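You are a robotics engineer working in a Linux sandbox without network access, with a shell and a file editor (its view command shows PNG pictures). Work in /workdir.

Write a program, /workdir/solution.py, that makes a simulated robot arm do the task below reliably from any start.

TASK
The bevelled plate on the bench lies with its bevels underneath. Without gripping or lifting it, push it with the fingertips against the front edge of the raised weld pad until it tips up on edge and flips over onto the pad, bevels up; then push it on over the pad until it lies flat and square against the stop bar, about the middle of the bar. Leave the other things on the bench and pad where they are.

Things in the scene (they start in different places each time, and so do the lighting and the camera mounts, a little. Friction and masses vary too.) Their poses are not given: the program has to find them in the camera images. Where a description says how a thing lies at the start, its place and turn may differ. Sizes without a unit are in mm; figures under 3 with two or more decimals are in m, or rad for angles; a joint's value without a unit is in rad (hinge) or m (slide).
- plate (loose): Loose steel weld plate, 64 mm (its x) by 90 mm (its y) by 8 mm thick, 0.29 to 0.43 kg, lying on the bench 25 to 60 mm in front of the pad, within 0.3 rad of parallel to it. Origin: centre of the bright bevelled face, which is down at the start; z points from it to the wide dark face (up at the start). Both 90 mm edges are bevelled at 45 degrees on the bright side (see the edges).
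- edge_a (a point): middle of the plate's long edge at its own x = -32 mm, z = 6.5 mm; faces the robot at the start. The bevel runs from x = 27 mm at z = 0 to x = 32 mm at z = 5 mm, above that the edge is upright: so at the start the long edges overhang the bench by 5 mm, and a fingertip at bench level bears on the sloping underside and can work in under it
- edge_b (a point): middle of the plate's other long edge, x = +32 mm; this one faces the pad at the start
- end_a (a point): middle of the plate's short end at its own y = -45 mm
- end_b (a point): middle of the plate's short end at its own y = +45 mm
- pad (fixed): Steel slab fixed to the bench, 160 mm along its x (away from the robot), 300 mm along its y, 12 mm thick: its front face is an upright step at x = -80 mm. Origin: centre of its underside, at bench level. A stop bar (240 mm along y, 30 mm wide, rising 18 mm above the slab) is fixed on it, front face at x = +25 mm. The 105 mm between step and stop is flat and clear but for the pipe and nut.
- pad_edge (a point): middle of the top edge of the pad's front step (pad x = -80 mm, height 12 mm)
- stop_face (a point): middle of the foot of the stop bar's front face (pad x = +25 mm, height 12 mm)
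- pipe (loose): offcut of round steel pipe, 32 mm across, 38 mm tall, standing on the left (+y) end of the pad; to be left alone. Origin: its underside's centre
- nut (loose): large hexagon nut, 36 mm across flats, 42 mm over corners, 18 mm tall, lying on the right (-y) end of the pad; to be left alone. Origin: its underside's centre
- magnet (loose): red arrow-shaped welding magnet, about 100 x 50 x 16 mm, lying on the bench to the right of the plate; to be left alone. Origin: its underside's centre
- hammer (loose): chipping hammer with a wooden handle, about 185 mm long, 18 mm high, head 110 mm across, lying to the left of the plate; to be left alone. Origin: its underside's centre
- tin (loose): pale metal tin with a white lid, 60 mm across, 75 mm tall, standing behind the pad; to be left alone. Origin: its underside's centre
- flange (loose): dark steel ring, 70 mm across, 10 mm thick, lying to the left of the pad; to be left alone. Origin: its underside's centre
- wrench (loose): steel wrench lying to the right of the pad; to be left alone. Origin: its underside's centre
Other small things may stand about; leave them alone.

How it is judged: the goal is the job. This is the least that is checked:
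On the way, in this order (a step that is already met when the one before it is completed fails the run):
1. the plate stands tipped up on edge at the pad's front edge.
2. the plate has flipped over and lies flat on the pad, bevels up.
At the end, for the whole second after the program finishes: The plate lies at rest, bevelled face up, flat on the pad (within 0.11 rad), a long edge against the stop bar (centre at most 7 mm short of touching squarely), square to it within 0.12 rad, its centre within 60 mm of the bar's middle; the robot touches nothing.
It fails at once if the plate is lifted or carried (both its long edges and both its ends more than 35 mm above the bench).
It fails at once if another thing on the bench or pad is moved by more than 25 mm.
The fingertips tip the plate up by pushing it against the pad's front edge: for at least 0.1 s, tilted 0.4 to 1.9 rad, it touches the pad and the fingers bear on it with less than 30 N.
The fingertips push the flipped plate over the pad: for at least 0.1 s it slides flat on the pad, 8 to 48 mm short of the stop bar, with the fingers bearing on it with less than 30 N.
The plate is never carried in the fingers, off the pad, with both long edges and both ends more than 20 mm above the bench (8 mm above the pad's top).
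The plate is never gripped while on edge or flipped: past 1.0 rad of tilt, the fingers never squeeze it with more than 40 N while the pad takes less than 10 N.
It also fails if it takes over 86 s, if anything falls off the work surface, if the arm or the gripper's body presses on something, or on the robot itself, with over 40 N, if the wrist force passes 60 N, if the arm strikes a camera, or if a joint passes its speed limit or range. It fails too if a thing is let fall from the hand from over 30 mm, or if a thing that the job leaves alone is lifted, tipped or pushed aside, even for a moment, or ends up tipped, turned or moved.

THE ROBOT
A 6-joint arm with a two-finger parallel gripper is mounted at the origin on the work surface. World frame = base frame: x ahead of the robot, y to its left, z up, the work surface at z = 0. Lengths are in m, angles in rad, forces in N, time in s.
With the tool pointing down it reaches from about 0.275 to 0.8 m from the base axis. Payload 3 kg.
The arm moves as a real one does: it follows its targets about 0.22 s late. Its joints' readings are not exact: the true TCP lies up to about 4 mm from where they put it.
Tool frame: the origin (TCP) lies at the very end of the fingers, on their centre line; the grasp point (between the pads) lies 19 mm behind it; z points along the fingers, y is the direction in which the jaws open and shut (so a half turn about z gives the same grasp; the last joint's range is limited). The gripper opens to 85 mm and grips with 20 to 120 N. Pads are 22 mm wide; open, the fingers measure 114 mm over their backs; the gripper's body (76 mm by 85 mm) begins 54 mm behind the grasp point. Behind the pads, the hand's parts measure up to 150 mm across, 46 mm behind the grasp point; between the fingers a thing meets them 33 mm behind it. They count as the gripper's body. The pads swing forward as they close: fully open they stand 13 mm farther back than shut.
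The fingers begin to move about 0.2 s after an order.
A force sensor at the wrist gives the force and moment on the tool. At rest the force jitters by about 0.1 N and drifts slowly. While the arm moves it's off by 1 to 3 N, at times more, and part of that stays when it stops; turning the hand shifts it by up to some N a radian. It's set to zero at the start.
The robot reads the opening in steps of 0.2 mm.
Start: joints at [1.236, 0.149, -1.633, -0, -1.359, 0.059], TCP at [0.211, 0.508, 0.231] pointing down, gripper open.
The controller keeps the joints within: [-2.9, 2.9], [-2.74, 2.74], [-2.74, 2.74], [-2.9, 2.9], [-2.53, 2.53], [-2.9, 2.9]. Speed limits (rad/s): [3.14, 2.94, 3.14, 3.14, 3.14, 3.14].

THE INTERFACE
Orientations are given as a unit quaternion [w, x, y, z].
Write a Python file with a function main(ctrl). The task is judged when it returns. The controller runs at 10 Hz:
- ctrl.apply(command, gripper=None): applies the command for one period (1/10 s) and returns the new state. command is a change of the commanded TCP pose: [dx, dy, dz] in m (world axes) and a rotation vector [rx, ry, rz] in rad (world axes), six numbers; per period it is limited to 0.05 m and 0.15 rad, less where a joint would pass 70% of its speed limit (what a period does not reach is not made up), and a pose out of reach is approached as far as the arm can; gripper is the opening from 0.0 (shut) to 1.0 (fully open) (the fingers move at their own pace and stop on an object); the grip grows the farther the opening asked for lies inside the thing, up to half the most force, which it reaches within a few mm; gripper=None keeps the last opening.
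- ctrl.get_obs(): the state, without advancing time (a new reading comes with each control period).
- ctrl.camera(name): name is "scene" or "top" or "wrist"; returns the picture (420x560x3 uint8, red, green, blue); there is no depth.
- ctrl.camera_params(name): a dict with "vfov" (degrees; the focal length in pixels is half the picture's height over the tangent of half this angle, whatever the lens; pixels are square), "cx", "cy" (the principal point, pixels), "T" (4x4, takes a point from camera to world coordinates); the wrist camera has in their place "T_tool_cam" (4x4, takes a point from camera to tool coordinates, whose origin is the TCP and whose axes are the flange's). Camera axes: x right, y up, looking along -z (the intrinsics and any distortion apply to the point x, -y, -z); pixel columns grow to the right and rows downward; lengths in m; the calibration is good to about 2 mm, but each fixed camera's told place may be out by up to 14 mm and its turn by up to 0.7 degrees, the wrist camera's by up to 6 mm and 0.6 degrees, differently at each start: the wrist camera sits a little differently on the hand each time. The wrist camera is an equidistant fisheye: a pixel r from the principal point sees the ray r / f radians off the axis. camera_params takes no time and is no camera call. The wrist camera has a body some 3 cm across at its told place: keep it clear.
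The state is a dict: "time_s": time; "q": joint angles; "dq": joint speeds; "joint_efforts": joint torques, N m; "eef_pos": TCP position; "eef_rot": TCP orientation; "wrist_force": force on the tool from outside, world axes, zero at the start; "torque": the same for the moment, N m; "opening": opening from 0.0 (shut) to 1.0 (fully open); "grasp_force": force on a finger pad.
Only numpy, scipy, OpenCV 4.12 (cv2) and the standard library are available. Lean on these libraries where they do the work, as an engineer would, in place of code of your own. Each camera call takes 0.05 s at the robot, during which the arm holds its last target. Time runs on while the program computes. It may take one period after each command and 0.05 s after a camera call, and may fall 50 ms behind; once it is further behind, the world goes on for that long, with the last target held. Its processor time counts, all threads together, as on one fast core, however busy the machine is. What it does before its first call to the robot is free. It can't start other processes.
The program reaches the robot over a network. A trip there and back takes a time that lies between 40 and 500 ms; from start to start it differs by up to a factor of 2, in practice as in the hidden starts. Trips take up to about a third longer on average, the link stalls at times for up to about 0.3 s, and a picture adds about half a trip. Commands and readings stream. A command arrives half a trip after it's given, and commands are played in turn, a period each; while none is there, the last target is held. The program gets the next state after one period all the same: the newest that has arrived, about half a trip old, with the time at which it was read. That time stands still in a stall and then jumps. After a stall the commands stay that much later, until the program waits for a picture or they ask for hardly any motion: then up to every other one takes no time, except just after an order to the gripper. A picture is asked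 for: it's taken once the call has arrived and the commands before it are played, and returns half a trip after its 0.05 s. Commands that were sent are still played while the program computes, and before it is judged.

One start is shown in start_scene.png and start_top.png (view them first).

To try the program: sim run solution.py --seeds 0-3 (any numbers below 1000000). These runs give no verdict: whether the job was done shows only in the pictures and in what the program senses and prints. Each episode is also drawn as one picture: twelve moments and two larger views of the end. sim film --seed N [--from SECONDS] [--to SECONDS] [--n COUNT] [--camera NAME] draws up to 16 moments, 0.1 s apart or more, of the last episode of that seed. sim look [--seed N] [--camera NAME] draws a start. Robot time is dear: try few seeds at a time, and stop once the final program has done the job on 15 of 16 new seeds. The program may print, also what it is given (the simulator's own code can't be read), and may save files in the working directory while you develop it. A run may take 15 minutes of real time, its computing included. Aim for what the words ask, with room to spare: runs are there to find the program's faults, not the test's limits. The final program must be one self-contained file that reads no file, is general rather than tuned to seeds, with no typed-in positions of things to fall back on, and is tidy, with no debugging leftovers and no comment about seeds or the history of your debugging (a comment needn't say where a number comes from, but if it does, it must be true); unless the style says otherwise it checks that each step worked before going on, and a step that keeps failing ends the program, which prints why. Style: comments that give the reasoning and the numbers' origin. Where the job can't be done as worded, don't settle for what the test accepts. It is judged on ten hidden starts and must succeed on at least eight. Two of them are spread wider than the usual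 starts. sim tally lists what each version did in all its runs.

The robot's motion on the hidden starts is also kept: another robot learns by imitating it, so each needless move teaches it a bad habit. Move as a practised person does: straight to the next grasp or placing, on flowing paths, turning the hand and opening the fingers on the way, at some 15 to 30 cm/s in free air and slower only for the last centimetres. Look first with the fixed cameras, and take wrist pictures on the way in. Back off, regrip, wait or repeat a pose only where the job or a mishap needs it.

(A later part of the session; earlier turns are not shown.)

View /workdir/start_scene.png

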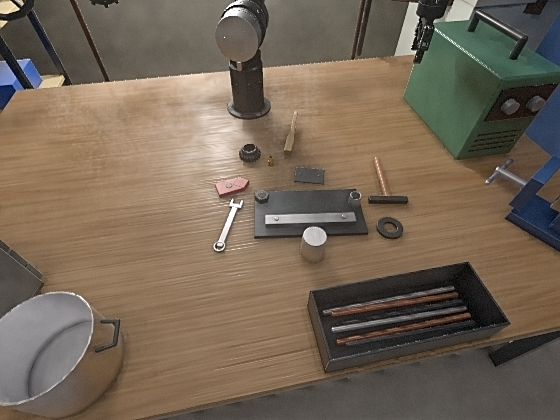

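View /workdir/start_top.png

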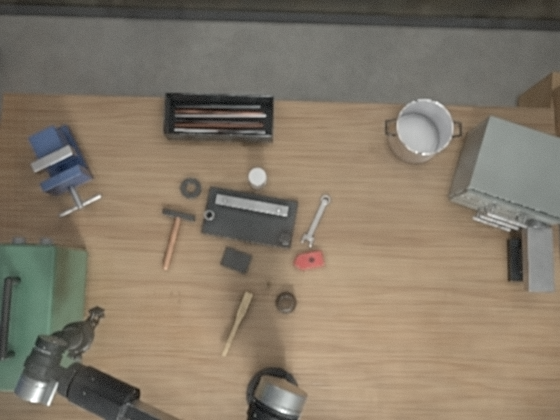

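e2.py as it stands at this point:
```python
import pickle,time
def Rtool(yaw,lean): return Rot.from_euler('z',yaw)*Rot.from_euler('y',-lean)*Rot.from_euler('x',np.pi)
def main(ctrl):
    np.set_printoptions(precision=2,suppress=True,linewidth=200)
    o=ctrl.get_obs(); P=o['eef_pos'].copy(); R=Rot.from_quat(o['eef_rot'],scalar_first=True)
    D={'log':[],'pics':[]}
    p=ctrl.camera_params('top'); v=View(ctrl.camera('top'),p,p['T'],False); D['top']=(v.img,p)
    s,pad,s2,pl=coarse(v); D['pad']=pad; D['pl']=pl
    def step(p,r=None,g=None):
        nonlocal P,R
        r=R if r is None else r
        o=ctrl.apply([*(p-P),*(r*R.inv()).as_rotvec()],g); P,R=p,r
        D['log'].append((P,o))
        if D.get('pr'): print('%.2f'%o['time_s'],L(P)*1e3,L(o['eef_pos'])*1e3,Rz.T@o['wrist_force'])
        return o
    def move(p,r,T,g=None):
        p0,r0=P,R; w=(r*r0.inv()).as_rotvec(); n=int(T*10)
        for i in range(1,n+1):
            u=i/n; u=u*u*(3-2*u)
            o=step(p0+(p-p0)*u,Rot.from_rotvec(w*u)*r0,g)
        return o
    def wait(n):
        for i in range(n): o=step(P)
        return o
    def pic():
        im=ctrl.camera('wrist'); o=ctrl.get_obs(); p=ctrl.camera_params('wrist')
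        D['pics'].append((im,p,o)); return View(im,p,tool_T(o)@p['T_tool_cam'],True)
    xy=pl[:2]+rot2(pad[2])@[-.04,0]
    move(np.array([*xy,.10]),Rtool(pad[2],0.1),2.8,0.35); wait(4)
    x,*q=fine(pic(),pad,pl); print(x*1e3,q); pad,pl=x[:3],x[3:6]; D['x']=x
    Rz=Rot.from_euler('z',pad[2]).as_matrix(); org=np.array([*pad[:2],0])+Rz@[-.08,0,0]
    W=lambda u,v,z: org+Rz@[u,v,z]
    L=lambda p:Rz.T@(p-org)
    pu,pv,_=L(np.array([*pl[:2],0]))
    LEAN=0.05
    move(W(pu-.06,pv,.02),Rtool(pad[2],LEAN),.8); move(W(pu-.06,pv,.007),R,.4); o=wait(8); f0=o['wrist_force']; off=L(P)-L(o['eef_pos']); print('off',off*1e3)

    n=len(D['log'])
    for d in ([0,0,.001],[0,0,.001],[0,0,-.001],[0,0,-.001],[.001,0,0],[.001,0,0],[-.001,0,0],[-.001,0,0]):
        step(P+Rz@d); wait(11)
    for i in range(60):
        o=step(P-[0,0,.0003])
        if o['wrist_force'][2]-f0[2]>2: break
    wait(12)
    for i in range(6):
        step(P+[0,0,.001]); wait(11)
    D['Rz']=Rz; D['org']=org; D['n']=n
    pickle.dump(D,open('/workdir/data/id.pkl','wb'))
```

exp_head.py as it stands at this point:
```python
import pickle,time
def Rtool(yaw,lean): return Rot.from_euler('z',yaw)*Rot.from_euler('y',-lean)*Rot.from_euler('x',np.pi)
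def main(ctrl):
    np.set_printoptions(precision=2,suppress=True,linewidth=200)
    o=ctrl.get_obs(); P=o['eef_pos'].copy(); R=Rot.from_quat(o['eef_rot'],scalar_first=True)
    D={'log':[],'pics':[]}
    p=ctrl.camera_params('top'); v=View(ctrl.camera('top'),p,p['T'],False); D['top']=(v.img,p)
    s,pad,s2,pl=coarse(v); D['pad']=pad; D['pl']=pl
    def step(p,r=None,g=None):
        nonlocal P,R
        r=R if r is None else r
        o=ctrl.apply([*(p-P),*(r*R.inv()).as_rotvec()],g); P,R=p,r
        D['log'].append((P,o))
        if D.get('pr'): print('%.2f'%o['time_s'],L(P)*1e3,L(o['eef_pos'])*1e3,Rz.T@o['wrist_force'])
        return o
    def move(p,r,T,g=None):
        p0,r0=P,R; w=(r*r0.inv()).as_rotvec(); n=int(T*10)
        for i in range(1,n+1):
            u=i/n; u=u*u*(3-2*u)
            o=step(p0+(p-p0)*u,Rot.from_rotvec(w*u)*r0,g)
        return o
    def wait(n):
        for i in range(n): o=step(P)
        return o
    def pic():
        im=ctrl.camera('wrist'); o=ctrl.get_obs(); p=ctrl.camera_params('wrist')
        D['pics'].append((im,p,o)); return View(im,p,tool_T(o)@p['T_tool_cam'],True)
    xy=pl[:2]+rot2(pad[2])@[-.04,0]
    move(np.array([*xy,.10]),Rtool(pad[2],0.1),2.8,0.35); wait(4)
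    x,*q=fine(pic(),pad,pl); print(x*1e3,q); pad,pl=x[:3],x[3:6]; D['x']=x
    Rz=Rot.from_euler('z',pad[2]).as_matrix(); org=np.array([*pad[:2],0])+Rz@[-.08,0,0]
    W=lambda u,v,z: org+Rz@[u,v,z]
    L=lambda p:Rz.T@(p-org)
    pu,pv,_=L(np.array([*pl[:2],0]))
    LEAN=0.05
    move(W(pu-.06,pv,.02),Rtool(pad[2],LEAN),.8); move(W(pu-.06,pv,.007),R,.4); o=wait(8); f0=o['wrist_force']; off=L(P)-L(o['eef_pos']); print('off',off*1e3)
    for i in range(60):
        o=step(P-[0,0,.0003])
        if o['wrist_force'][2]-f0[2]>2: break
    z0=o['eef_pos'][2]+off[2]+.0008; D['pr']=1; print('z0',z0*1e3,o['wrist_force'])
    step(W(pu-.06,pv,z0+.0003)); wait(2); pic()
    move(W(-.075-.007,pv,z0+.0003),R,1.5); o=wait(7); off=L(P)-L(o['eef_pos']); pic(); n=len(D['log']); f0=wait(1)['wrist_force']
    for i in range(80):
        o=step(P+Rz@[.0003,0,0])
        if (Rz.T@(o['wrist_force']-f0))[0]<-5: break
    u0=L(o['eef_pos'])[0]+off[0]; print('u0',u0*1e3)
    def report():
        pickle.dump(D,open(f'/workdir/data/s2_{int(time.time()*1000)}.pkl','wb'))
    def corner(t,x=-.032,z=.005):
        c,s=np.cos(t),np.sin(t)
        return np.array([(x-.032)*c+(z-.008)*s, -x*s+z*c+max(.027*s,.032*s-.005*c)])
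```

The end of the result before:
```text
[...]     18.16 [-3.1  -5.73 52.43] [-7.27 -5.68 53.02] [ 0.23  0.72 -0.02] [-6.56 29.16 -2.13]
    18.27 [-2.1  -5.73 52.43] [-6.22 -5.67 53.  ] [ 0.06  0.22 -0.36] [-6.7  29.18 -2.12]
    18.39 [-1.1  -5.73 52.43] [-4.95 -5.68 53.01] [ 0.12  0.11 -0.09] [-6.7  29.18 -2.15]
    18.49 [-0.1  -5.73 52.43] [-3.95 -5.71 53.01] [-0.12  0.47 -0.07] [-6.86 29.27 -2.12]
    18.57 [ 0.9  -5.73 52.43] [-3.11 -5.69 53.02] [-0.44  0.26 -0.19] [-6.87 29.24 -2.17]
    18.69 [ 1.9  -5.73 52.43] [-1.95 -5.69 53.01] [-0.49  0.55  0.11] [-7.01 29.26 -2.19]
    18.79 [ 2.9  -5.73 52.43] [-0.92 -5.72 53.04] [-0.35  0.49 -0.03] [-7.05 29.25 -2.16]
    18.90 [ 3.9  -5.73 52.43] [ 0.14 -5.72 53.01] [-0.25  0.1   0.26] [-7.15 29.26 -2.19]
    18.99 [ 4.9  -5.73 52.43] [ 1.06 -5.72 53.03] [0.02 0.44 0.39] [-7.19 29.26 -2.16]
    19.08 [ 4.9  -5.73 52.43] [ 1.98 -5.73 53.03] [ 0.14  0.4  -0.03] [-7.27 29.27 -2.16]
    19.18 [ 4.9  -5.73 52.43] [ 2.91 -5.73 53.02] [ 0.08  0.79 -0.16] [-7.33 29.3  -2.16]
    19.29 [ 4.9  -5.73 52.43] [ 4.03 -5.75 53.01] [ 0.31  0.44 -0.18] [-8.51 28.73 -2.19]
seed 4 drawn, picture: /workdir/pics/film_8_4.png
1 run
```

```bash
cd /workdir; sim film --seed 4 --from 10 --to 13.6 --n 12 --camera wrist; python3 - <<'E'
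import pickle,glob,numpy as np
D=pickle.load(open(sorted(glob.glob('data/s2*'))[-1],'rb'))
from scipy.optimize import least_squares
Q=np.array([o['q'] for p,o in D['log']]);X=np.array([o['eef_pos'] for p,o in D['log']])
print(Q[60],Q[-1])
r=np.hypot(X[:,0],X[:,1])
def fk(p,Q):
    a=Q[:,1]; b=Q[:,1]-Q[:,2]; c=b-Q[:,4]
    return np.stack([p[0]+p[2]*np.sin(a)+p[3]*np.sin(b)+p[4]*np.sin(c),p[1]+p[2]*np.cos(a)+p[3]*np.cos(b)+p[4]*np.cos(c)],1)
s=least_squares(lambda p:(fk(p,Q)-np.c_[r,X[:,2]]).ravel(),[0,.3,.4,.4,.3]); print(s.x,abs(s.fun).max())
E
```

View /workdir/pics/part_1_4.png

```text
picture: /workdir/pics/part_1_4.png
[ 0.00298483  0.28264384 -1.98791811 -0.01436092 -0.82122707  0.21501309] [-0.02799437  0.39729067 -1.71474282 -0.01176384 -0.97933739  0.18036919]
[0.00120379 0.29850994 0.37542058 0.50448903 0.33200386] 0.0010188204367603537
```

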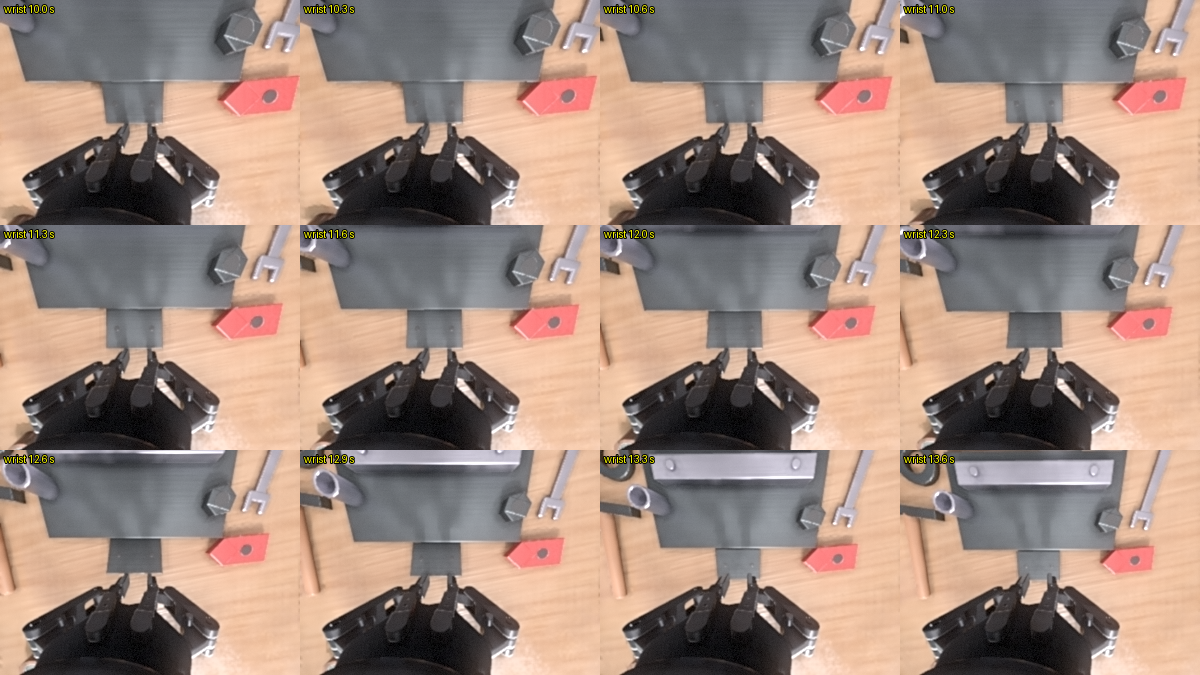

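```bash
cd /workdir; sim film --seed 4 --from 12.7 --to 13.2 --n 6 --camera wrist;  sim film --seed 4 --from 12.7 --to 13.2 --n 6 --camera scene; python3 - <<'E'
import cv2,numpy as np
a=cv2.imread('pics/part_2_4.png'); b=cv2.imread('pics/part_3_4.png'); print(a.shape)
def tiles(a,y0,y1,x0,x1,f): return np.hstack([cv2.resize(a[r*300+y0:r*300+y1,c*400+x0:c*400+x1],None,fx=f,fy=f,interpolation=cv2.INTER_CUBIC) for r in(0,1) for c in range(3)])
cv2.imwrite('m.png',np.vstack([tiles(a,100,220,130,230,3),tiles(b,90,160,160,210,6)]))
E
```

View /workdir/m.png

```text
picture: /workdir/pics/part_2_4.png
picture: /workdir/pics/part_3_4.png
(600, 1200, 3)
```

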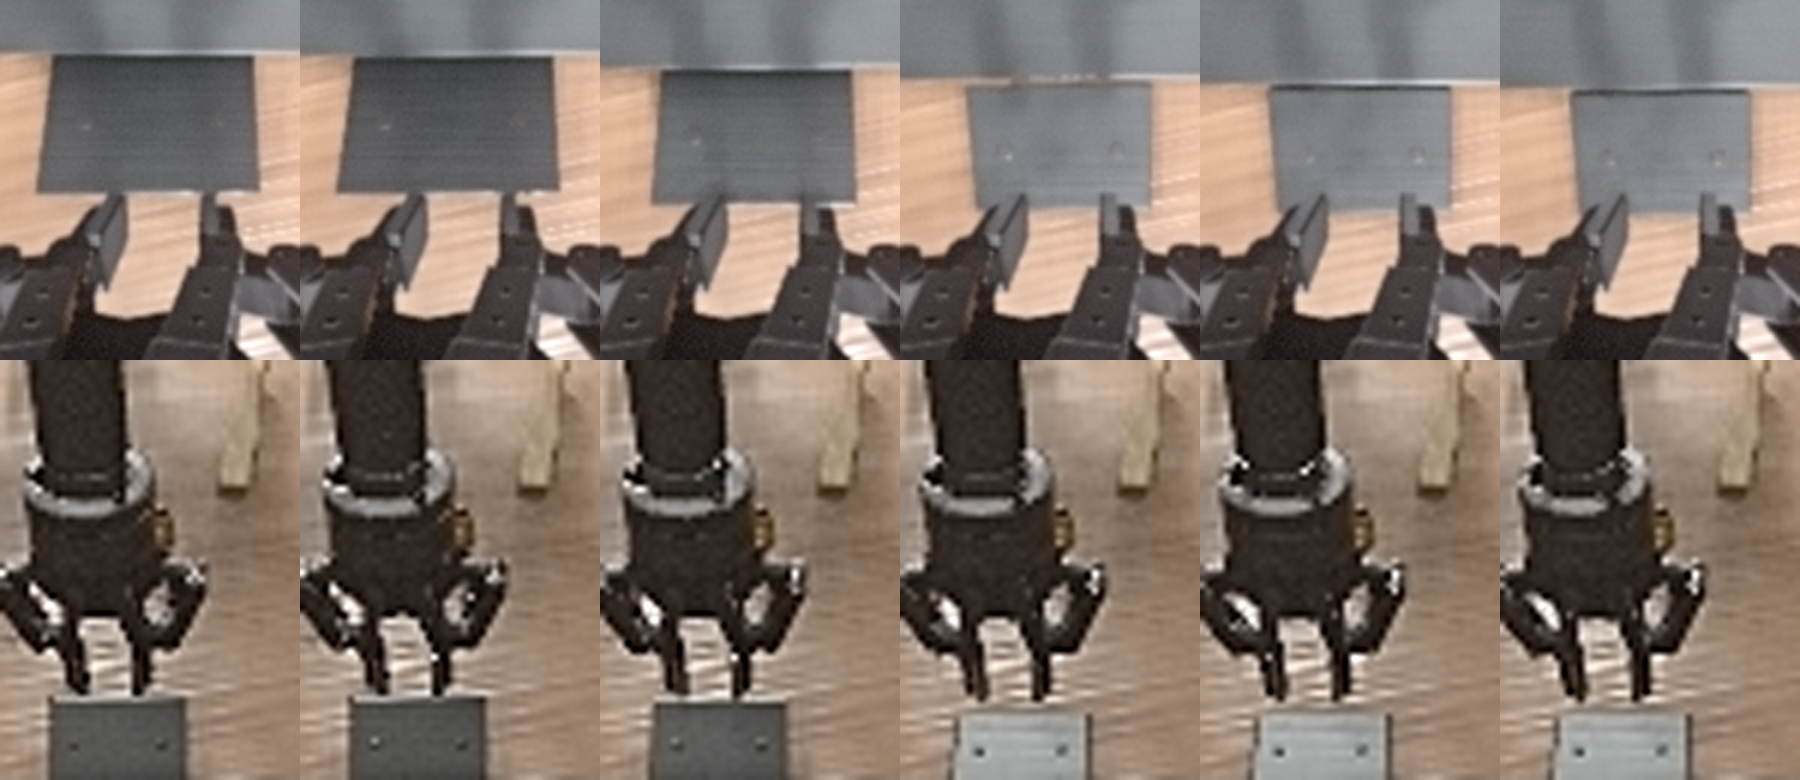

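```bash
cd /workdir; python3 - <<'E'
s=open('exp_head.py').read()
s=s[:s.index("    move(W(pu-.06,pv,.02)")]
s+='''
    for a in (0,.2,.55,-.2,-.55):
        h=.011*abs(np.sin(a))
        move(W(pu-.065,pv,.022),Rtool(pad[2],a),1.2); move(W(pu-.065,pv,h+.002),R,.6); f0=wait(3)['wrist_force']; n=len(D['log'])
        for i in range(80):
            o=step(P-[0,0,.0002])
            if o['wrist_force'][2]-f0[2]>3: break
        step(P+[0,0,.001]); wait(1);step(P+[0,0,.008]); wait(4)
        print(a,[(round(o['eef_pos'][2]*1e3,2),round(o['wrist_force'][2]-f0[2],1)) for p,o in D['log'][-10:]], tool_T(o)[2,0])
    pickle.dump(D,open('/workdir/data/id2.pkl','wb'))
'''
open('e2.py','w').write(s)
E
cat lib0.py lib1.py e2.py > probe3.py; sim run probe3.py --seeds 4 | sed 's/np.float64//g'
```

```text
seed 4: ran (32.78 s, 0.15 s of it while the program computed)
  peaks (forces smoothed over 0.04 s; joint_speed as a share of its limit): {'wrist_N': 21.03, 'joint_speed': 0.51}
  printed:
    [ 668.6   -61.99 -200.9   519.45  -37.36 -382.09    5.49    1.32   -6.73] [np.float32(0.9437464), (0.9664429530201343), np.int64(149)]
    0 [((-0.4), (0.1)), ((-0.69), (0.1)), ((-0.81), (4.1)), ((-0.79), (7.4)), ((-0.81), (10.5)), ((-0.84), (12.9)), ((-0.84), (12.9)), ((-0.83), (12.9)), ((-0.78), (4.6)), ((0.45), (0.2))] 0.0009508151407462283
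    0.2 [((0.78), (0.4)), ((0.6), (2.5)), ((0.49), (5.1)), ((0.41), (7.8)), ((0.28), (12.4)), ((0.25), (14.4)), ((0.24), (14.4)), ((0.24), (14.4)), ((0.48), (4.6)), ((2.11), (0.3))] 0.1997711058633847
    0.55 [((3.35), (0.4)), ((3.12), (1.2)), ((3.0), (4.1)), ((2.88), (7.4)), ((2.8), (11.4)), ((2.7), (15.2)), ((2.72), (15.1)), ((2.67), (17.3)), ((2.85), (7.3)), ((3.22), (0.5))] 0.5237404959723873
    -0.2 [((0.91), (0.3)), ((0.79), (2.1)), ((0.68), (5.0)), ((0.6), (7.3)), ((0.54), (9.9)), ((0.51), (11.6)), ((0.51), (11.6)), ((0.52), (11.6)), ((0.5), (11.6)), ((1.35), (-0.3))] -0.19722912642971177
    -0.55 [((3.66), (2.0)), ((3.6), (2.9)), ((3.52), (6.1)), ((3.48), (7.5)), ((3.44), (9.0)), ((3.4), (10.6)), ((3.39), (10.6)), ((3.39), (10.5)), ((3.38), (10.6)), ((3.58), (3.8))] -0.5221213496469449
seed 4 drawn, picture: /workdir/pics/film_9_4.png
1 run
```

```bash
cd /workdir; python3 - <<'E'
s=open('exp_head.py').read()
s=s[:s.index("    LEAN=0.05")].replace("0.35); wait(4)","0.5); o=wait(4)")
s=s.replace("Rz.T@o['wrist_force'])\n","Rz.T@o['wrist_force'],o['joint_efforts'][[1,2,4]],D.get('note',''))\n")
s+='''
    o=ctrl.get_obs(); off=L(P)-L(o['eef_pos']); print('off',off*1e3); off=np.array([0,0,-.0005])
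    F=lambda o:Rz.T@o['wrist_force']
    pv-=.032*np.sin(pl[2]-pad[2]); ua=pu-.032-.025*abs(pl[2]-pad[2])-.011-.014
    R0=Rtool(pad[2],0)
    def go(p,r=None): return step(W(*(p+off)),r)
    move(W(ua-.012,pv,.03),R0,.7); o=move(W(*(np.array([ua,pv,.003])+off)),R0,.6)
    D['pr']=1; f0=F(o); p=np.array([ua,pv,.003])
    for i in range(90):
        dz=np.clip(p[2]-(L(o['eef_pos'])[2]-.0016),0,.0004); p+=[.4*dz,0,-dz]; o=go(p)
        if F(o)[2]-f0[2]>2.5: break
    zb=L(o['eef_pos'])[2]+(F(o)[2]-f0[2])/40e3; print('zb',zb*1e3)
    Z=zb+CLEAR; dz=Z-p[2]; p+=[dz,0,dz]; go(p)
    move(W(*(np.array([-.075-.010,pv,Z])+off)),R0,1.2); p=np.array([-.085,pv,Z]); o=go(p)
    for i in range(80):
        p[0]+=np.clip(L(o['eef_pos'])[0]+.005-p[0],0,.0012); o=go(p)
        if -(F(o)-f0)[0]>6: break
    m=L(o['eef_pos']); u0=m[0]+(F(o)-f0)[0]/40e3; print('u0',u0*1e3,'c',(m[2]-zb)*1e3)
    RHO=.0037
    def cw(t): return rot2(-t)
    def ball(t):
        roll=RHO*max(t-np.pi/4,0); n=min(t,np.pi/4)
        s=np.array([-.064,-.003])+roll*np.array([1,-1])/2**.5-RHO*np.array([np.cos(n),np.sin(n)])
        B=[0,max(.008*np.cos(t)-.005*np.sin(t),.003*np.cos(t))] if t<np.pi/2 else [.012/np.tan(t),0]
        return B+cw(t)@s
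    C=np.array([[.35,.087],[.087,.11]])*1e-3
    def tip(t):
        psi=.13*(1-np.exp(-t/.5))
        return ball(t)-cw(psi)@[.0073,RHO+.002],psi
    t=0; trim=0; hist=[]; TT=np.linspace(0,2.1,200); PP=np.array([tip(t)[0]-tip(0)[0]+[u0,Z] for t in TT])
    w=0
    while t<2.0:
        w=min(w+.008,RATE); t+=w
        q,psi=tip(t); q=q-tip(0)[0]+[u0,Z]
        m=L(o['eef_pos'])[[0,2]]; tm=TT[np.linalg.norm(PP-m,axis=1).argmin()]; ax=cw(tm)@[1,0]
        fm=-(F(o)-f0)[[0,2]]@ax
        if tm>.05: trim+=.08*(PRE-fm)*(ax@C@ax)
        D['note']='t %.0f tm %.0f f %.1f trim %.2f dr %.2f'%(np.degrees(t),np.degrees(tm),fm,trim*1e3,(m-PP[np.linalg.norm(PP-m,axis=1).argmin()])@ax*1e3)
        q=q+C@cw(t)@[PRE,1.7*np.cos(t)]+trim*cw(t)@[1,0]
        o=go(np.array([q[0],pv,q[1]]),Rtool(pad[2],-psi))
    D['note']=''
    move(W(-.042,pv,.062),R,.7); wait(4); pic()
    pickle.dump(D,open(f'/workdir/data/s2_{int(time.time()*1000)}.pkl','wb'))
CLEAR=.0012; RATE=.04; PRE=13
'''
open('e3.py','w').write(s)
E
cat lib0.py lib1.py e3.py > probe4.py; sim run probe4.py --seeds 4
```

```text
seed 4: ran (18.69 s, 0.19 s of it while the program computed)
  peaks (forces smoothed over 0.04 s; joint_speed as a share of its limit): {'wrist_N': 35.04, 'joint_speed': 0.23}
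  printed:
    [ 668.24  -61.57 -202.19  519.1   -36.85 -383.38    5.76    1.08   -5.61] [np.float32(0.9433026), np.float64(0.9664429530201343), np.int64(149)]
    off [ 0.17 -0.32 -0.65]
    5.36 [-132.6     0.04    2.5 ] [-143.84   -0.43   21.22] [-0.82  0.88 -0.07] [10.03 30.16  2.54] 
    5.47 [-132.6     0.04    2.5 ] [-141.71   -0.53   14.32] [-0.45  0.17 -0.37] [ 4.35 28.95  2.48] 
    5.55 [-132.6     0.04    2.5 ] [-138.29   -0.22   10.21] [ 0.16  0.73 -0.38] [-0.91 26.27  2.22] 
    5.64 [-132.6     0.04    2.5 ] [-135.67   -0.04    6.51] [ 0.3   1.24 -0.01] [-5.28 25.85  2.11] 
    5.72 [-132.6     0.04    2.5 ] [-134.44    0.02    4.39] [0.33 0.46 0.38] [-5.73 26.29  2.13] 
    5.87 [-132.51    0.04    2.29] [-133.3     0.14    3.32] [ 0.15  0.43 -0.11] [-1.72 26.64  2.2 ] 
    5.96 [-132.35    0.04    1.89] [-132.82    0.22    3.3 ] [-0.12  0.58  0.1 ] [-0.53 26.59  2.23] 
    6.06 [-132.19    0.04    1.49] [-132.61    0.28    3.26] [ 0.12  0.7  -0.13] [-0.09 26.68  2.27] 
    6.16 [-132.06    0.04    1.16] [-132.49    0.3     3.13] [ 0.06  0.56 -0.24] [ 0.31 26.77  2.24] 
    6.26 [-132.01    0.04    1.03] [-132.42    0.28    2.82] [0.07 0.59 0.09] [ 0.22 26.73  2.27] 
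    6.35 [-131.89    0.04    0.72] [-132.28    0.29    2.51] [-0.18  0.23  0.11] [-0.08 26.75  2.3 ] 
    6.44 [-131.76    0.04    0.41] [-132.16    0.28    2.15] [0.   0.37 0.09] [-0.42 26.71  2.26] 
    6.57 [-131.62    0.04    0.05] [-132.05    0.26    1.76] [-0.    0.58  0.2 ] [-0.35 26.71  2.29] 
    6.66 [-131.46    0.04   -0.34] [-131.95    0.27    1.54] [-0.05  0.31  0.23] [-0.13 26.66  2.25] 
    6.76 [-131.37    0.04   -0.56] [-131.81    0.27    1.28] [0.08 0.58 0.01] [-0.08 26.73  2.29] 
    6.84 [-131.27    0.04   -0.82] [-131.71    0.27    1.01] [0.3  0.63 0.09] [-0.07 26.68  2.24] 
    6.92 [-131.16    0.04   -1.09] [-131.59    0.27    0.74] [0.4  0.63 0.26] [-0.22 26.71  2.24] 
    7.05 [-131.05    0.04   -1.36] [-131.44    0.26    0.31] [0.15 0.52 0.3 ] [-0.52 26.65  2.22] 
    7.16 [-130.89    0.04   -1.76] [-131.32    0.28    0.01] [0.25 0.4  0.17] [-0.41 26.67  2.25] 
    7.26 [-130.76    0.04   -2.09] [-131.23    0.26   -0.26] [0.25 0.59 0.29] [-0.33 26.64  2.26] 
    7.36 [-130.65    0.04   -2.36] [-131.09    0.27   -0.51] [0.34 0.59 0.18] [-0.19 26.69  2.26] 
    7.47 [-130.55    0.04   -2.61] [-130.97    0.27   -0.88] [0.27 0.74 0.04] [-0.26 26.64  2.25] 
    7.55 [-130.4     0.04   -2.98] [-130.82    0.27   -1.15] [0.19 0.6  0.18] [-0.46 26.57  2.26] 
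    7.66 [-130.3     0.04   -3.25] [-130.71    0.28   -1.5 ] [0.13 0.8  0.11] [-0.55 26.6   2.23] 
    7.77 [-130.16    0.04   -3.6 ] [-130.59    0.27   -1.81] [0.2  0.51 0.05] [-0.39 26.57  2.26] 
    7.84 [-130.03    0.04   -3.91] [-130.48    0.27   -2.01] [ 0.3   0.68 -0.1 ] [-0.36 26.59  2.23] 
    7.97 [-129.95    0.04   -4.11] [-130.39    0.25   -2.25] [-4.41  0.5   8.63] [ 1.72 26.03  2.66] 
    zb -2.0386347727355645
    8.05 [-127.18    0.04   -1.34] [-130.34    0.27   -2.26] [-8.33  0.13 16.06] [ 4.   26.03  2.94] 
    8.16 [-126.35    0.04   -1.34] [-130.31    0.28   -2.31] [-13.32  -0.52  24.88] [ 6.33 25.89  3.33] 
    8.24 [-124.06    0.04   -1.34] [-130.28    0.29   -2.33] [-17.33  -0.99  29.86] [ 7.81 27.12  3.3 ] 
    8.36 [-120.59    0.04   -1.34] [-129.42    0.44   -2.15] [-1.79  1.27  1.02] [ 2.83 29.12  2.27] 
    8.46 [-116.25    0.04   -1.34] [-126.98    0.5    -1.44] [-0.57  0.78  0.11] [ 0.56 26.73  0.87] 
    8.55 [-111.31    0.04   -1.34] [-124.93    0.54   -1.06] [-0.45  0.48 -0.31] [ 2.48 27.74 -0.65] 
    8.66 [-106.09    0.04   -1.34] [-121.8     0.62   -0.88] [0.35 0.31 0.15] [ 3.33 28.42 -2.84] 
    8.76 [-100.87    0.04   -1.34] [-119.58    0.36   -0.94] [-2.91  0.17  0.82] [ 2.67 30.04 -1.31] 
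    8.86 [-95.94   0.04  -1.34] [-116.02    0.21   -1.  ] [-3.36 -0.56  1.51] [ 2.25 30.05 -1.32] 
    8.97 [-91.59   0.04  -1.34] [-110.57    0.26   -0.89] [-1.13  0.24  0.26] [ 1.09 29.25 -1.66] 
    9.07 [-88.12   0.04  -1.34] [-105.46    0.3    -0.83] [-1.98 -0.02  0.37] [-0.2  28.97 -1.73] 
    9.15 [-85.83   0.04  -1.34] [-101.41    0.29   -0.84] [-1.79 -0.19  1.06] [-1.14 28.73 -1.69] 
    9.24 [-85.     0.04  -1.34] [-97.2    0.32  -0.86] [-2.01  0.2   0.99] [-2.13 28.5  -1.46] 
    9.34 [-85.     0.04  -1.34] [-92.97   0.34  -0.87] [-2.66  0.57  1.5 ] [-3.47 28.01 -1.46] 
    9.46 [-85.     0.04  -1.34] [-89.04   0.3   -0.87] [-2.99  0.52  2.1 ] [-5.26 27.36 -1.36] 
    9.56 [-84.04   0.04  -1.34] [-86.92   0.29  -0.86] [-3.32  0.44  2.55] [-5.78 27.2  -1.24] 
    9.66 [-82.84   0.04  -1.34] [-85.89   0.25  -0.88] [-3.17  0.5   2.39] [-5.09 27.79 -1.24] 
    9.76 [-81.64   0.04  -1.34] [-85.33   0.27  -0.83] [-2.97  0.39  1.23] [-3.64 28.74 -1.46] 
    9.86 [-80.44   0.04  -1.34] [-84.71   0.27  -0.83] [-2.15  0.27  0.14] [-3.07 29.2  -1.65] 
    9.96 [-79.71   0.04  -1.34] [-83.73   0.29  -0.8 ] [-1.77  0.16 -0.68] [-3.68 28.95 -1.78] 
    10.07 [-78.73   0.04  -1.34] [-82.58   0.27  -0.78] [-2.1   0.39 -0.79] [-4.12 28.76 -1.7 ] 
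    10.15 [-77.58   0.04  -1.34] [-81.68   0.28  -0.8 ] [-2.29  0.51 -0.35] [-4.58 28.5  -1.66] 
    10.26 [-76.68   0.04  -1.34] [-80.6    0.26  -0.8 ] [-2.19  0.75 -0.08] [-4.66 28.51 -1.67] 
    10.36 [-75.6    0.04  -1.34] [-79.68   0.26  -0.8 ] [-2.15  0.64 -0.55] [-4.17 28.84 -1.69] 
    10.44 [-74.68   0.04  -1.34] [-78.81   0.26  -0.81] [-2.15  0.58 -0.49] [-4.43 28.83 -1.75] 
    10.56 [-73.81   0.04  -1.34] [-77.81   0.32  -0.82] [-4.58  0.06  1.47] [-4.74 29.43 -1.25] 
    10.64 [-72.81   0.04  -1.34] [-77.81   0.31  -0.94] [-8.21  0.49  5.22] [-3.55 30.25 -0.13] 
    u0 -78.0313344743857 c 1.0989734636412085
    10.77 [-73.37   0.04   0.46] [-77.72   0.3   -1.02] [-13.12   0.66  10.1 ] [-2.61 31.48  1.19] t 0 tm 0 f 9.0 trim 0.00 dr 0.22
    10.85 [-73.44   0.04   1.41] [-77.65   0.32  -1.06] [-16.18   1.21  13.19] [-1.76 32.29  2.07] t 1 tm 0 f 13.9 trim 0.00 dr 0.31
    10.97 [-73.5    0.04   2.83] [-77.61   0.3   -1.18] [-18.93   1.35  14.66] [-4.33 33.59  2.84] t 3 tm 0 f 17.0 trim 0.00 dr 0.38
    11.07 [-73.54   0.04   4.71] [-77.63   0.3   -0.97] [-16.67   1.59   6.27] [-5.71 35.66  2.22] t 5 tm 0 f 19.7 trim 0.00 dr 0.42
    11.15 [-73.49   0.04   7.05] [-77.71   0.32  -0.76] [-13.52   1.78  -1.67] [-7.93 37.75  1.23] t 7 tm 0 f 17.5 trim 0.00 dr 0.40
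    11.24 [-73.34   0.04   9.35] [-77.73   0.32  -0.06] [-13.32   1.73  -1.69] [-8.5 37.6  0.9] t 9 tm 0 f 14.3 trim 0.00 dr 0.32
    11.37 [-73.1    0.04  11.63] [-77.73   0.32   1.83] [-13.67   1.74  -1.51] [-7.92 37.44  0.98] t 11 tm 1 f 14.1 trim 0.00 dr 0.35
    11.46 [-72.76   0.04  13.88] [-77.72   0.32   3.58] [-12.88   1.78  -1.27] [-8.04 37.28  1.07] t 14 tm 2 f 14.4 trim 0.00 dr 0.43
    11.55 [-72.33   0.04  16.09] [-77.61   0.32   5.58] [-13.37   1.67  -1.17] [-8.23 36.96  1.17] t 16 tm 4 f 13.5 trim -0.01 dr 0.46
    11.66 [-71.82   0.04  18.27] [-77.44   0.31   8.  ] [-13.1    1.86  -0.67] [-8.25 36.87  1.17] t 18 tm 6 f 13.9 trim -0.04 dr 0.51
    11.76 [-71.21   0.04  20.41] [-77.18   0.31  10.31] [-13.61   1.78  -0.32] [-8.13 36.77  1.27] t 21 tm 8 f 13.6 trim -0.05 dr 0.52
    11.85 [-70.52   0.04  22.51] [-76.88   0.32  12.42] [-13.92   0.73   0.77] [-8.08 36.77  1.36] t 23 tm 11 f 14.0 trim -0.08 dr 0.53
    11.97 [-69.74   0.04  24.56] [-76.41   0.31  15.06] [-14.21   1.02   1.67] [-7.92 36.76  1.5 ] t 25 tm 13 f 14.4 trim -0.11 dr 0.48
    12.06 [-68.88   0.04  26.57] [-75.99   0.3   17.08] [-14.84   0.9    1.65] [-7.77 36.7   1.55] t 28 tm 16 f 14.8 trim -0.15 dr 0.41
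    12.15 [-67.94   0.04  28.53] [-75.47   0.3   19.1 ] [-15.09   0.9    2.42] [-7.64 36.79  1.66] t 30 tm 18 f 15.3 trim -0.21 dr 0.31
    12.23 [-66.91   0.04  30.44] [-74.94   0.29  20.91] [-15.39   1.2    2.47] [-7.48 36.79  1.77] t 32 tm 19 f 15.7 trim -0.26 dr 0.21
    12.30 [-65.8    0.04  32.29] [-74.52   0.31  22.32] [-16.04   0.65   2.96] [-7.38 36.86  1.86] t 34 tm 22 f 15.8 trim -0.32 dr 0.12
    12.45 [-64.62   0.04  34.09] [-73.4    0.3   25.44] [-16.55   0.75   4.38] [-7.06 36.9   2.2 ] t 37 tm 23 f 16.5 trim -0.39 dr 0.00
    12.55 [-63.36   0.04  35.84] [-72.59   0.29  27.45] [-16.96   0.75   5.26] [-6.99 36.64  2.45] t 39 tm 26 f 17.4 trim -0.47 dr -0.25
    12.66 [-62.02   0.04  37.53] [-71.68   0.29  29.44] [-17.9    1.07   6.74] [-6.4  37.19  2.6 ] t 41 tm 28 f 18.0 trim -0.56 dr -0.45
    12.75 [-60.62   0.04  39.17] [-70.87   0.28  31.13] [-19.34   0.74   7.79] [-6.11 37.2   2.81] t 44 tm 31 f 19.3 trim -0.67 dr -0.65
    12.87 [-59.15   0.04  40.86] [-69.68   0.29  33.3 ] [-19.85   1.02   8.95] [-5.67 37.24  3.19] t 46 tm 33 f 21.0 trim -0.80 dr -0.86
    12.95 [-57.61   0.04  42.66] [-68.82   0.28  34.84] [-20.9    0.49  10.43] [-5.25 37.28  3.47] t 48 tm 35 f 21.8 trim -0.93 dr -1.13
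    13.05 [-56.02   0.04  44.41] [-64.76   0.57  37.14] [-14.01   0.1   10.55] [-5.38 30.42  0.02] t 50 tm 36 f 23.4 trim -1.08 dr -1.35
    13.13 [-54.3    0.04  46.01] [-63.43   0.47  38.79] [-10.63   0.83   6.28] [-4.8  32.49  0.74] t 53 tm 41 f 17.9 trim -1.14 dr 0.21
    13.25 [-52.48   0.04  47.48] [-61.53   0.42  40.77] [-10.21   1.38   6.96] [-5.11 32.29  0.47] t 55 tm 43 f 12.4 trim -1.14 dr 0.02
    13.36 [-50.6    0.04  48.86] [-59.45   0.43  42.81] [-9.54  1.25  6.64] [-4.8  31.43  0.06] t 57 tm 46 f 12.4 trim -1.13 dr -0.08
    13.46 [-48.67   0.04  50.16] [-57.47   0.41  44.65] [-8.02  1.21  6.4 ] [-4.63 31.11 -0.17] t 60 tm 48 f 11.6 trim -1.12 dr -0.07
    13.53 [-46.69   0.04  51.35] [-56.1    0.39  45.92] [-7.88  1.19  6.32] [-4.61 31.01 -0.19] t 62 tm 51 f 10.3 trim -1.09 dr -0.10
    13.66 [-44.67   0.04  52.45] [-53.75   0.36  47.94] [-8.28  1.56  7.49] [-4.33 30.65 -0.26] t 64 tm 53 f 10.0 trim -1.06 dr -0.19
    13.75 [-42.6    0.04  53.48] [-51.98   0.47  49.32] [-7.59 -0.64  7.39] [-4.1  30.46 -0.17] t 66 tm 56 f 11.0 trim -1.05 dr -0.34
    13.85 [-40.5    0.04  54.41] [-50.05   0.43  50.7 ] [-7.39  0.27  8.38] [-3.98 30.24 -0.15] t 69 tm 57 f 10.4 trim -1.02 dr -0.46
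    13.96 [-38.37   0.04  55.25] [-47.83   0.42  52.16] [-7.88  0.24  9.51] [-3.5  29.84 -0.15] t 71 tm 60 f 11.1 trim -1.01 dr -0.55
    14.06 [-36.2    0.04  56.01] [-45.7    0.44  53.45] [-7.71  0.66 10.27] [-3.12 29.43 -0.07] t 73 tm 62 f 12.1 trim -1.00 dr -0.67
    14.17 [-34.01   0.04  56.68] [-43.33   0.47  54.77] [-7.14  0.27 11.48] [-2.64 28.9  -0.03] t 76 tm 64 f 12.6 trim -1.00 dr -0.79
    14.23 [-31.79   0.04  57.26] [-41.8    0.46  55.54] [-7.61  0.21 12.3 ] [-2.34 28.52 -0.05] t 78 tm 67 f 13.4 trim -1.00 dr -0.94
    14.36 [-29.55   0.04  57.75] [-38.92   0.46  56.85] [-7.3  -0.07 13.32] [-1.75 27.87 -0.13] t 80 tm 68 f 14.2 trim -1.01 dr -1.01
    14.43 [-27.29   0.04  58.15] [-37.32   0.47  57.5 ] [-6.52 -0.3  14.2 ] [-1.47 27.46 -0.2 ] t 83 tm 71 f 14.9 trim -1.02 dr -1.15
    14.56 [-25.01   0.04  58.46] [-34.08   0.49  58.69] [-5.88 -0.44 15.25] [-0.94 26.67 -0.28] t 85 tm 73 f 15.4 trim -1.04 dr -1.24
    14.64 [-22.71   0.04  58.68] [-32.02   0.5   59.34] [-5.71 -0.12 15.35] [-0.67 26.19 -0.49] t 87 tm 76 f 16.1 trim -1.06 dr -1.42
    14.77 [-20.41   0.04  58.81] [-28.89   0.52  60.19] [-4.47 -0.83 15.67] [-0.38 25.48 -0.71] t 89 tm 78 f 16.0 trim -1.08 dr -1.51
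    14.87 [-18.44   0.04  58.93] [-26.36   0.52  60.76] [-3.63 -0.48 15.84] [-0.23 24.95 -0.87] t 92 tm 81 f 16.0 trim -1.10 dr -1.66
    14.94 [-16.6    0.04  58.99] [-24.46   0.53  61.12] [-3.71 -0.85 15.92] [-0.07 24.53 -1.06] t 94 tm 83 f 15.9 trim -1.12 dr -1.80
    15.06 [-14.77   0.04  58.96] [-21.48   0.55  61.56] [-2.75 -1.15 16.23] [-0.28 23.87 -1.29] t 96 tm 85 f 15.9 trim -1.15 dr -1.90
    15.16 [-12.93   0.04  58.84] [-19.02   0.56  61.82] [-1.78 -1.07 15.58] [-0.67 23.41 -1.49] t 99 tm 88 f 16.0 trim -1.17 dr -2.04
    15.24 [-11.11   0.04  58.62] [-17.17   0.55  61.96] [-1.16 -1.38 15.94] [-0.83 23.21 -1.63] t 101 tm 89 f 15.3 trim -1.19 dr -2.17
    15.36 [-9.3   0.04 58.31] [-14.77   0.57  62.07] [-0.65 -1.39 15.8 ] [-0.77 23.13 -1.77] t 103 tm 92 f 15.5 trim -1.21 dr -2.14
    15.47 [-7.51  0.04 57.9 ] [-13.03   0.54  62.1 ] [-2.78 -0.57 17.58] [-0.39 23.55 -1.23] t 105 tm 94 f 15.3 trim -1.24 dr -2.18
    15.57 [-5.74  0.04 57.43] [-11.07   0.57  62.07] [-1.74 -1.51 17.23] [-0.2  23.02 -1.43] t 108 tm 96 f 16.8 trim -1.28 dr -2.23
    15.65 [-4.    0.04 56.86] [-9.3   0.6  61.99] [-0.96 -1.07 17.1 ] [-0.23 22.67 -1.64] t 110 tm 99 f 16.3 trim -1.31 dr -2.29
    15.76 [-2.29  0.04 56.2 ] [-7.07  0.6  61.76] [-0.05 -1.19 16.87] [-0.29 22.2  -1.9 ] t 112 tm 100 f 16.2 trim -1.35 dr -2.39
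    15.84 [-0.63  0.04 55.45] [-5.42  0.61 61.45] [ 0.01 -1.2  16.69] [-0.57 22.12 -2.13] t 115 tm 103 f 15.9 trim -1.39 dr -2.47
    15.97 [-2.92  0.04 55.81] [-3.15  0.71 60.7 ] [0.31 0.38 4.58] [-2.72 23.75 -2.48] 
    15.98 [-8.83  0.04 56.75] [-2.97  0.7  60.44] [ 0.61 -0.1   7.74] [-4.83 25.63 -2.5 ] 
    16.16 [-16.91   0.04  58.03] [ 0.23  0.75 59.36] [ 2.34 -0.49 12.91] [-6.11 21.16 -2.83] 
    16.26 [-25.72   0.04  59.42] [ 1.03  0.76 59.04] [ 2.62 -0.57 14.2 ] [-13.81  15.81  -2.55] 
    16.35 [-33.8    0.04  60.7 ] [ 0.97  0.75 59.03] [ 3.25 -0.47 13.29] [-54.47  -6.09  -1.52] 
    16.45 [-39.71   0.04  61.64] [-5.21 -0.26 56.38] [0.69 1.02 0.02] [-79.44  -0.18   0.69] 
    16.52 [-42.     0.04  62.  ] [-13.07  -1.59  55.62] [ 0.49 -0.12 -0.33] [-75.05   4.59   2.84] 
    16.66 [-42.     0.04  62.  ] [-23.65  -3.37  58.41] [ 0.84 -0.28 -0.4 ] [-59.49   6.6    1.86] 
    16.76 [-42.     0.04  62.  ] [-30.72  -2.98  60.91] [ 0.53  0.64 -0.07] [-52.37   7.95   2.06] 
    16.85 [-42.     0.04  62.  ] [-35.93  -1.66  62.22] [-0.39  0.96  0.42] [-48.85   9.19   1.98] 
    16.95 [-42.     0.04  62.  ] [-39.27  -0.52  62.78] [-0.08  0.8   0.39] [-49.4    8.69   2.02] 
seed 4 drawn, picture: /workdir/pics/film_10_4.png
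1 run
```

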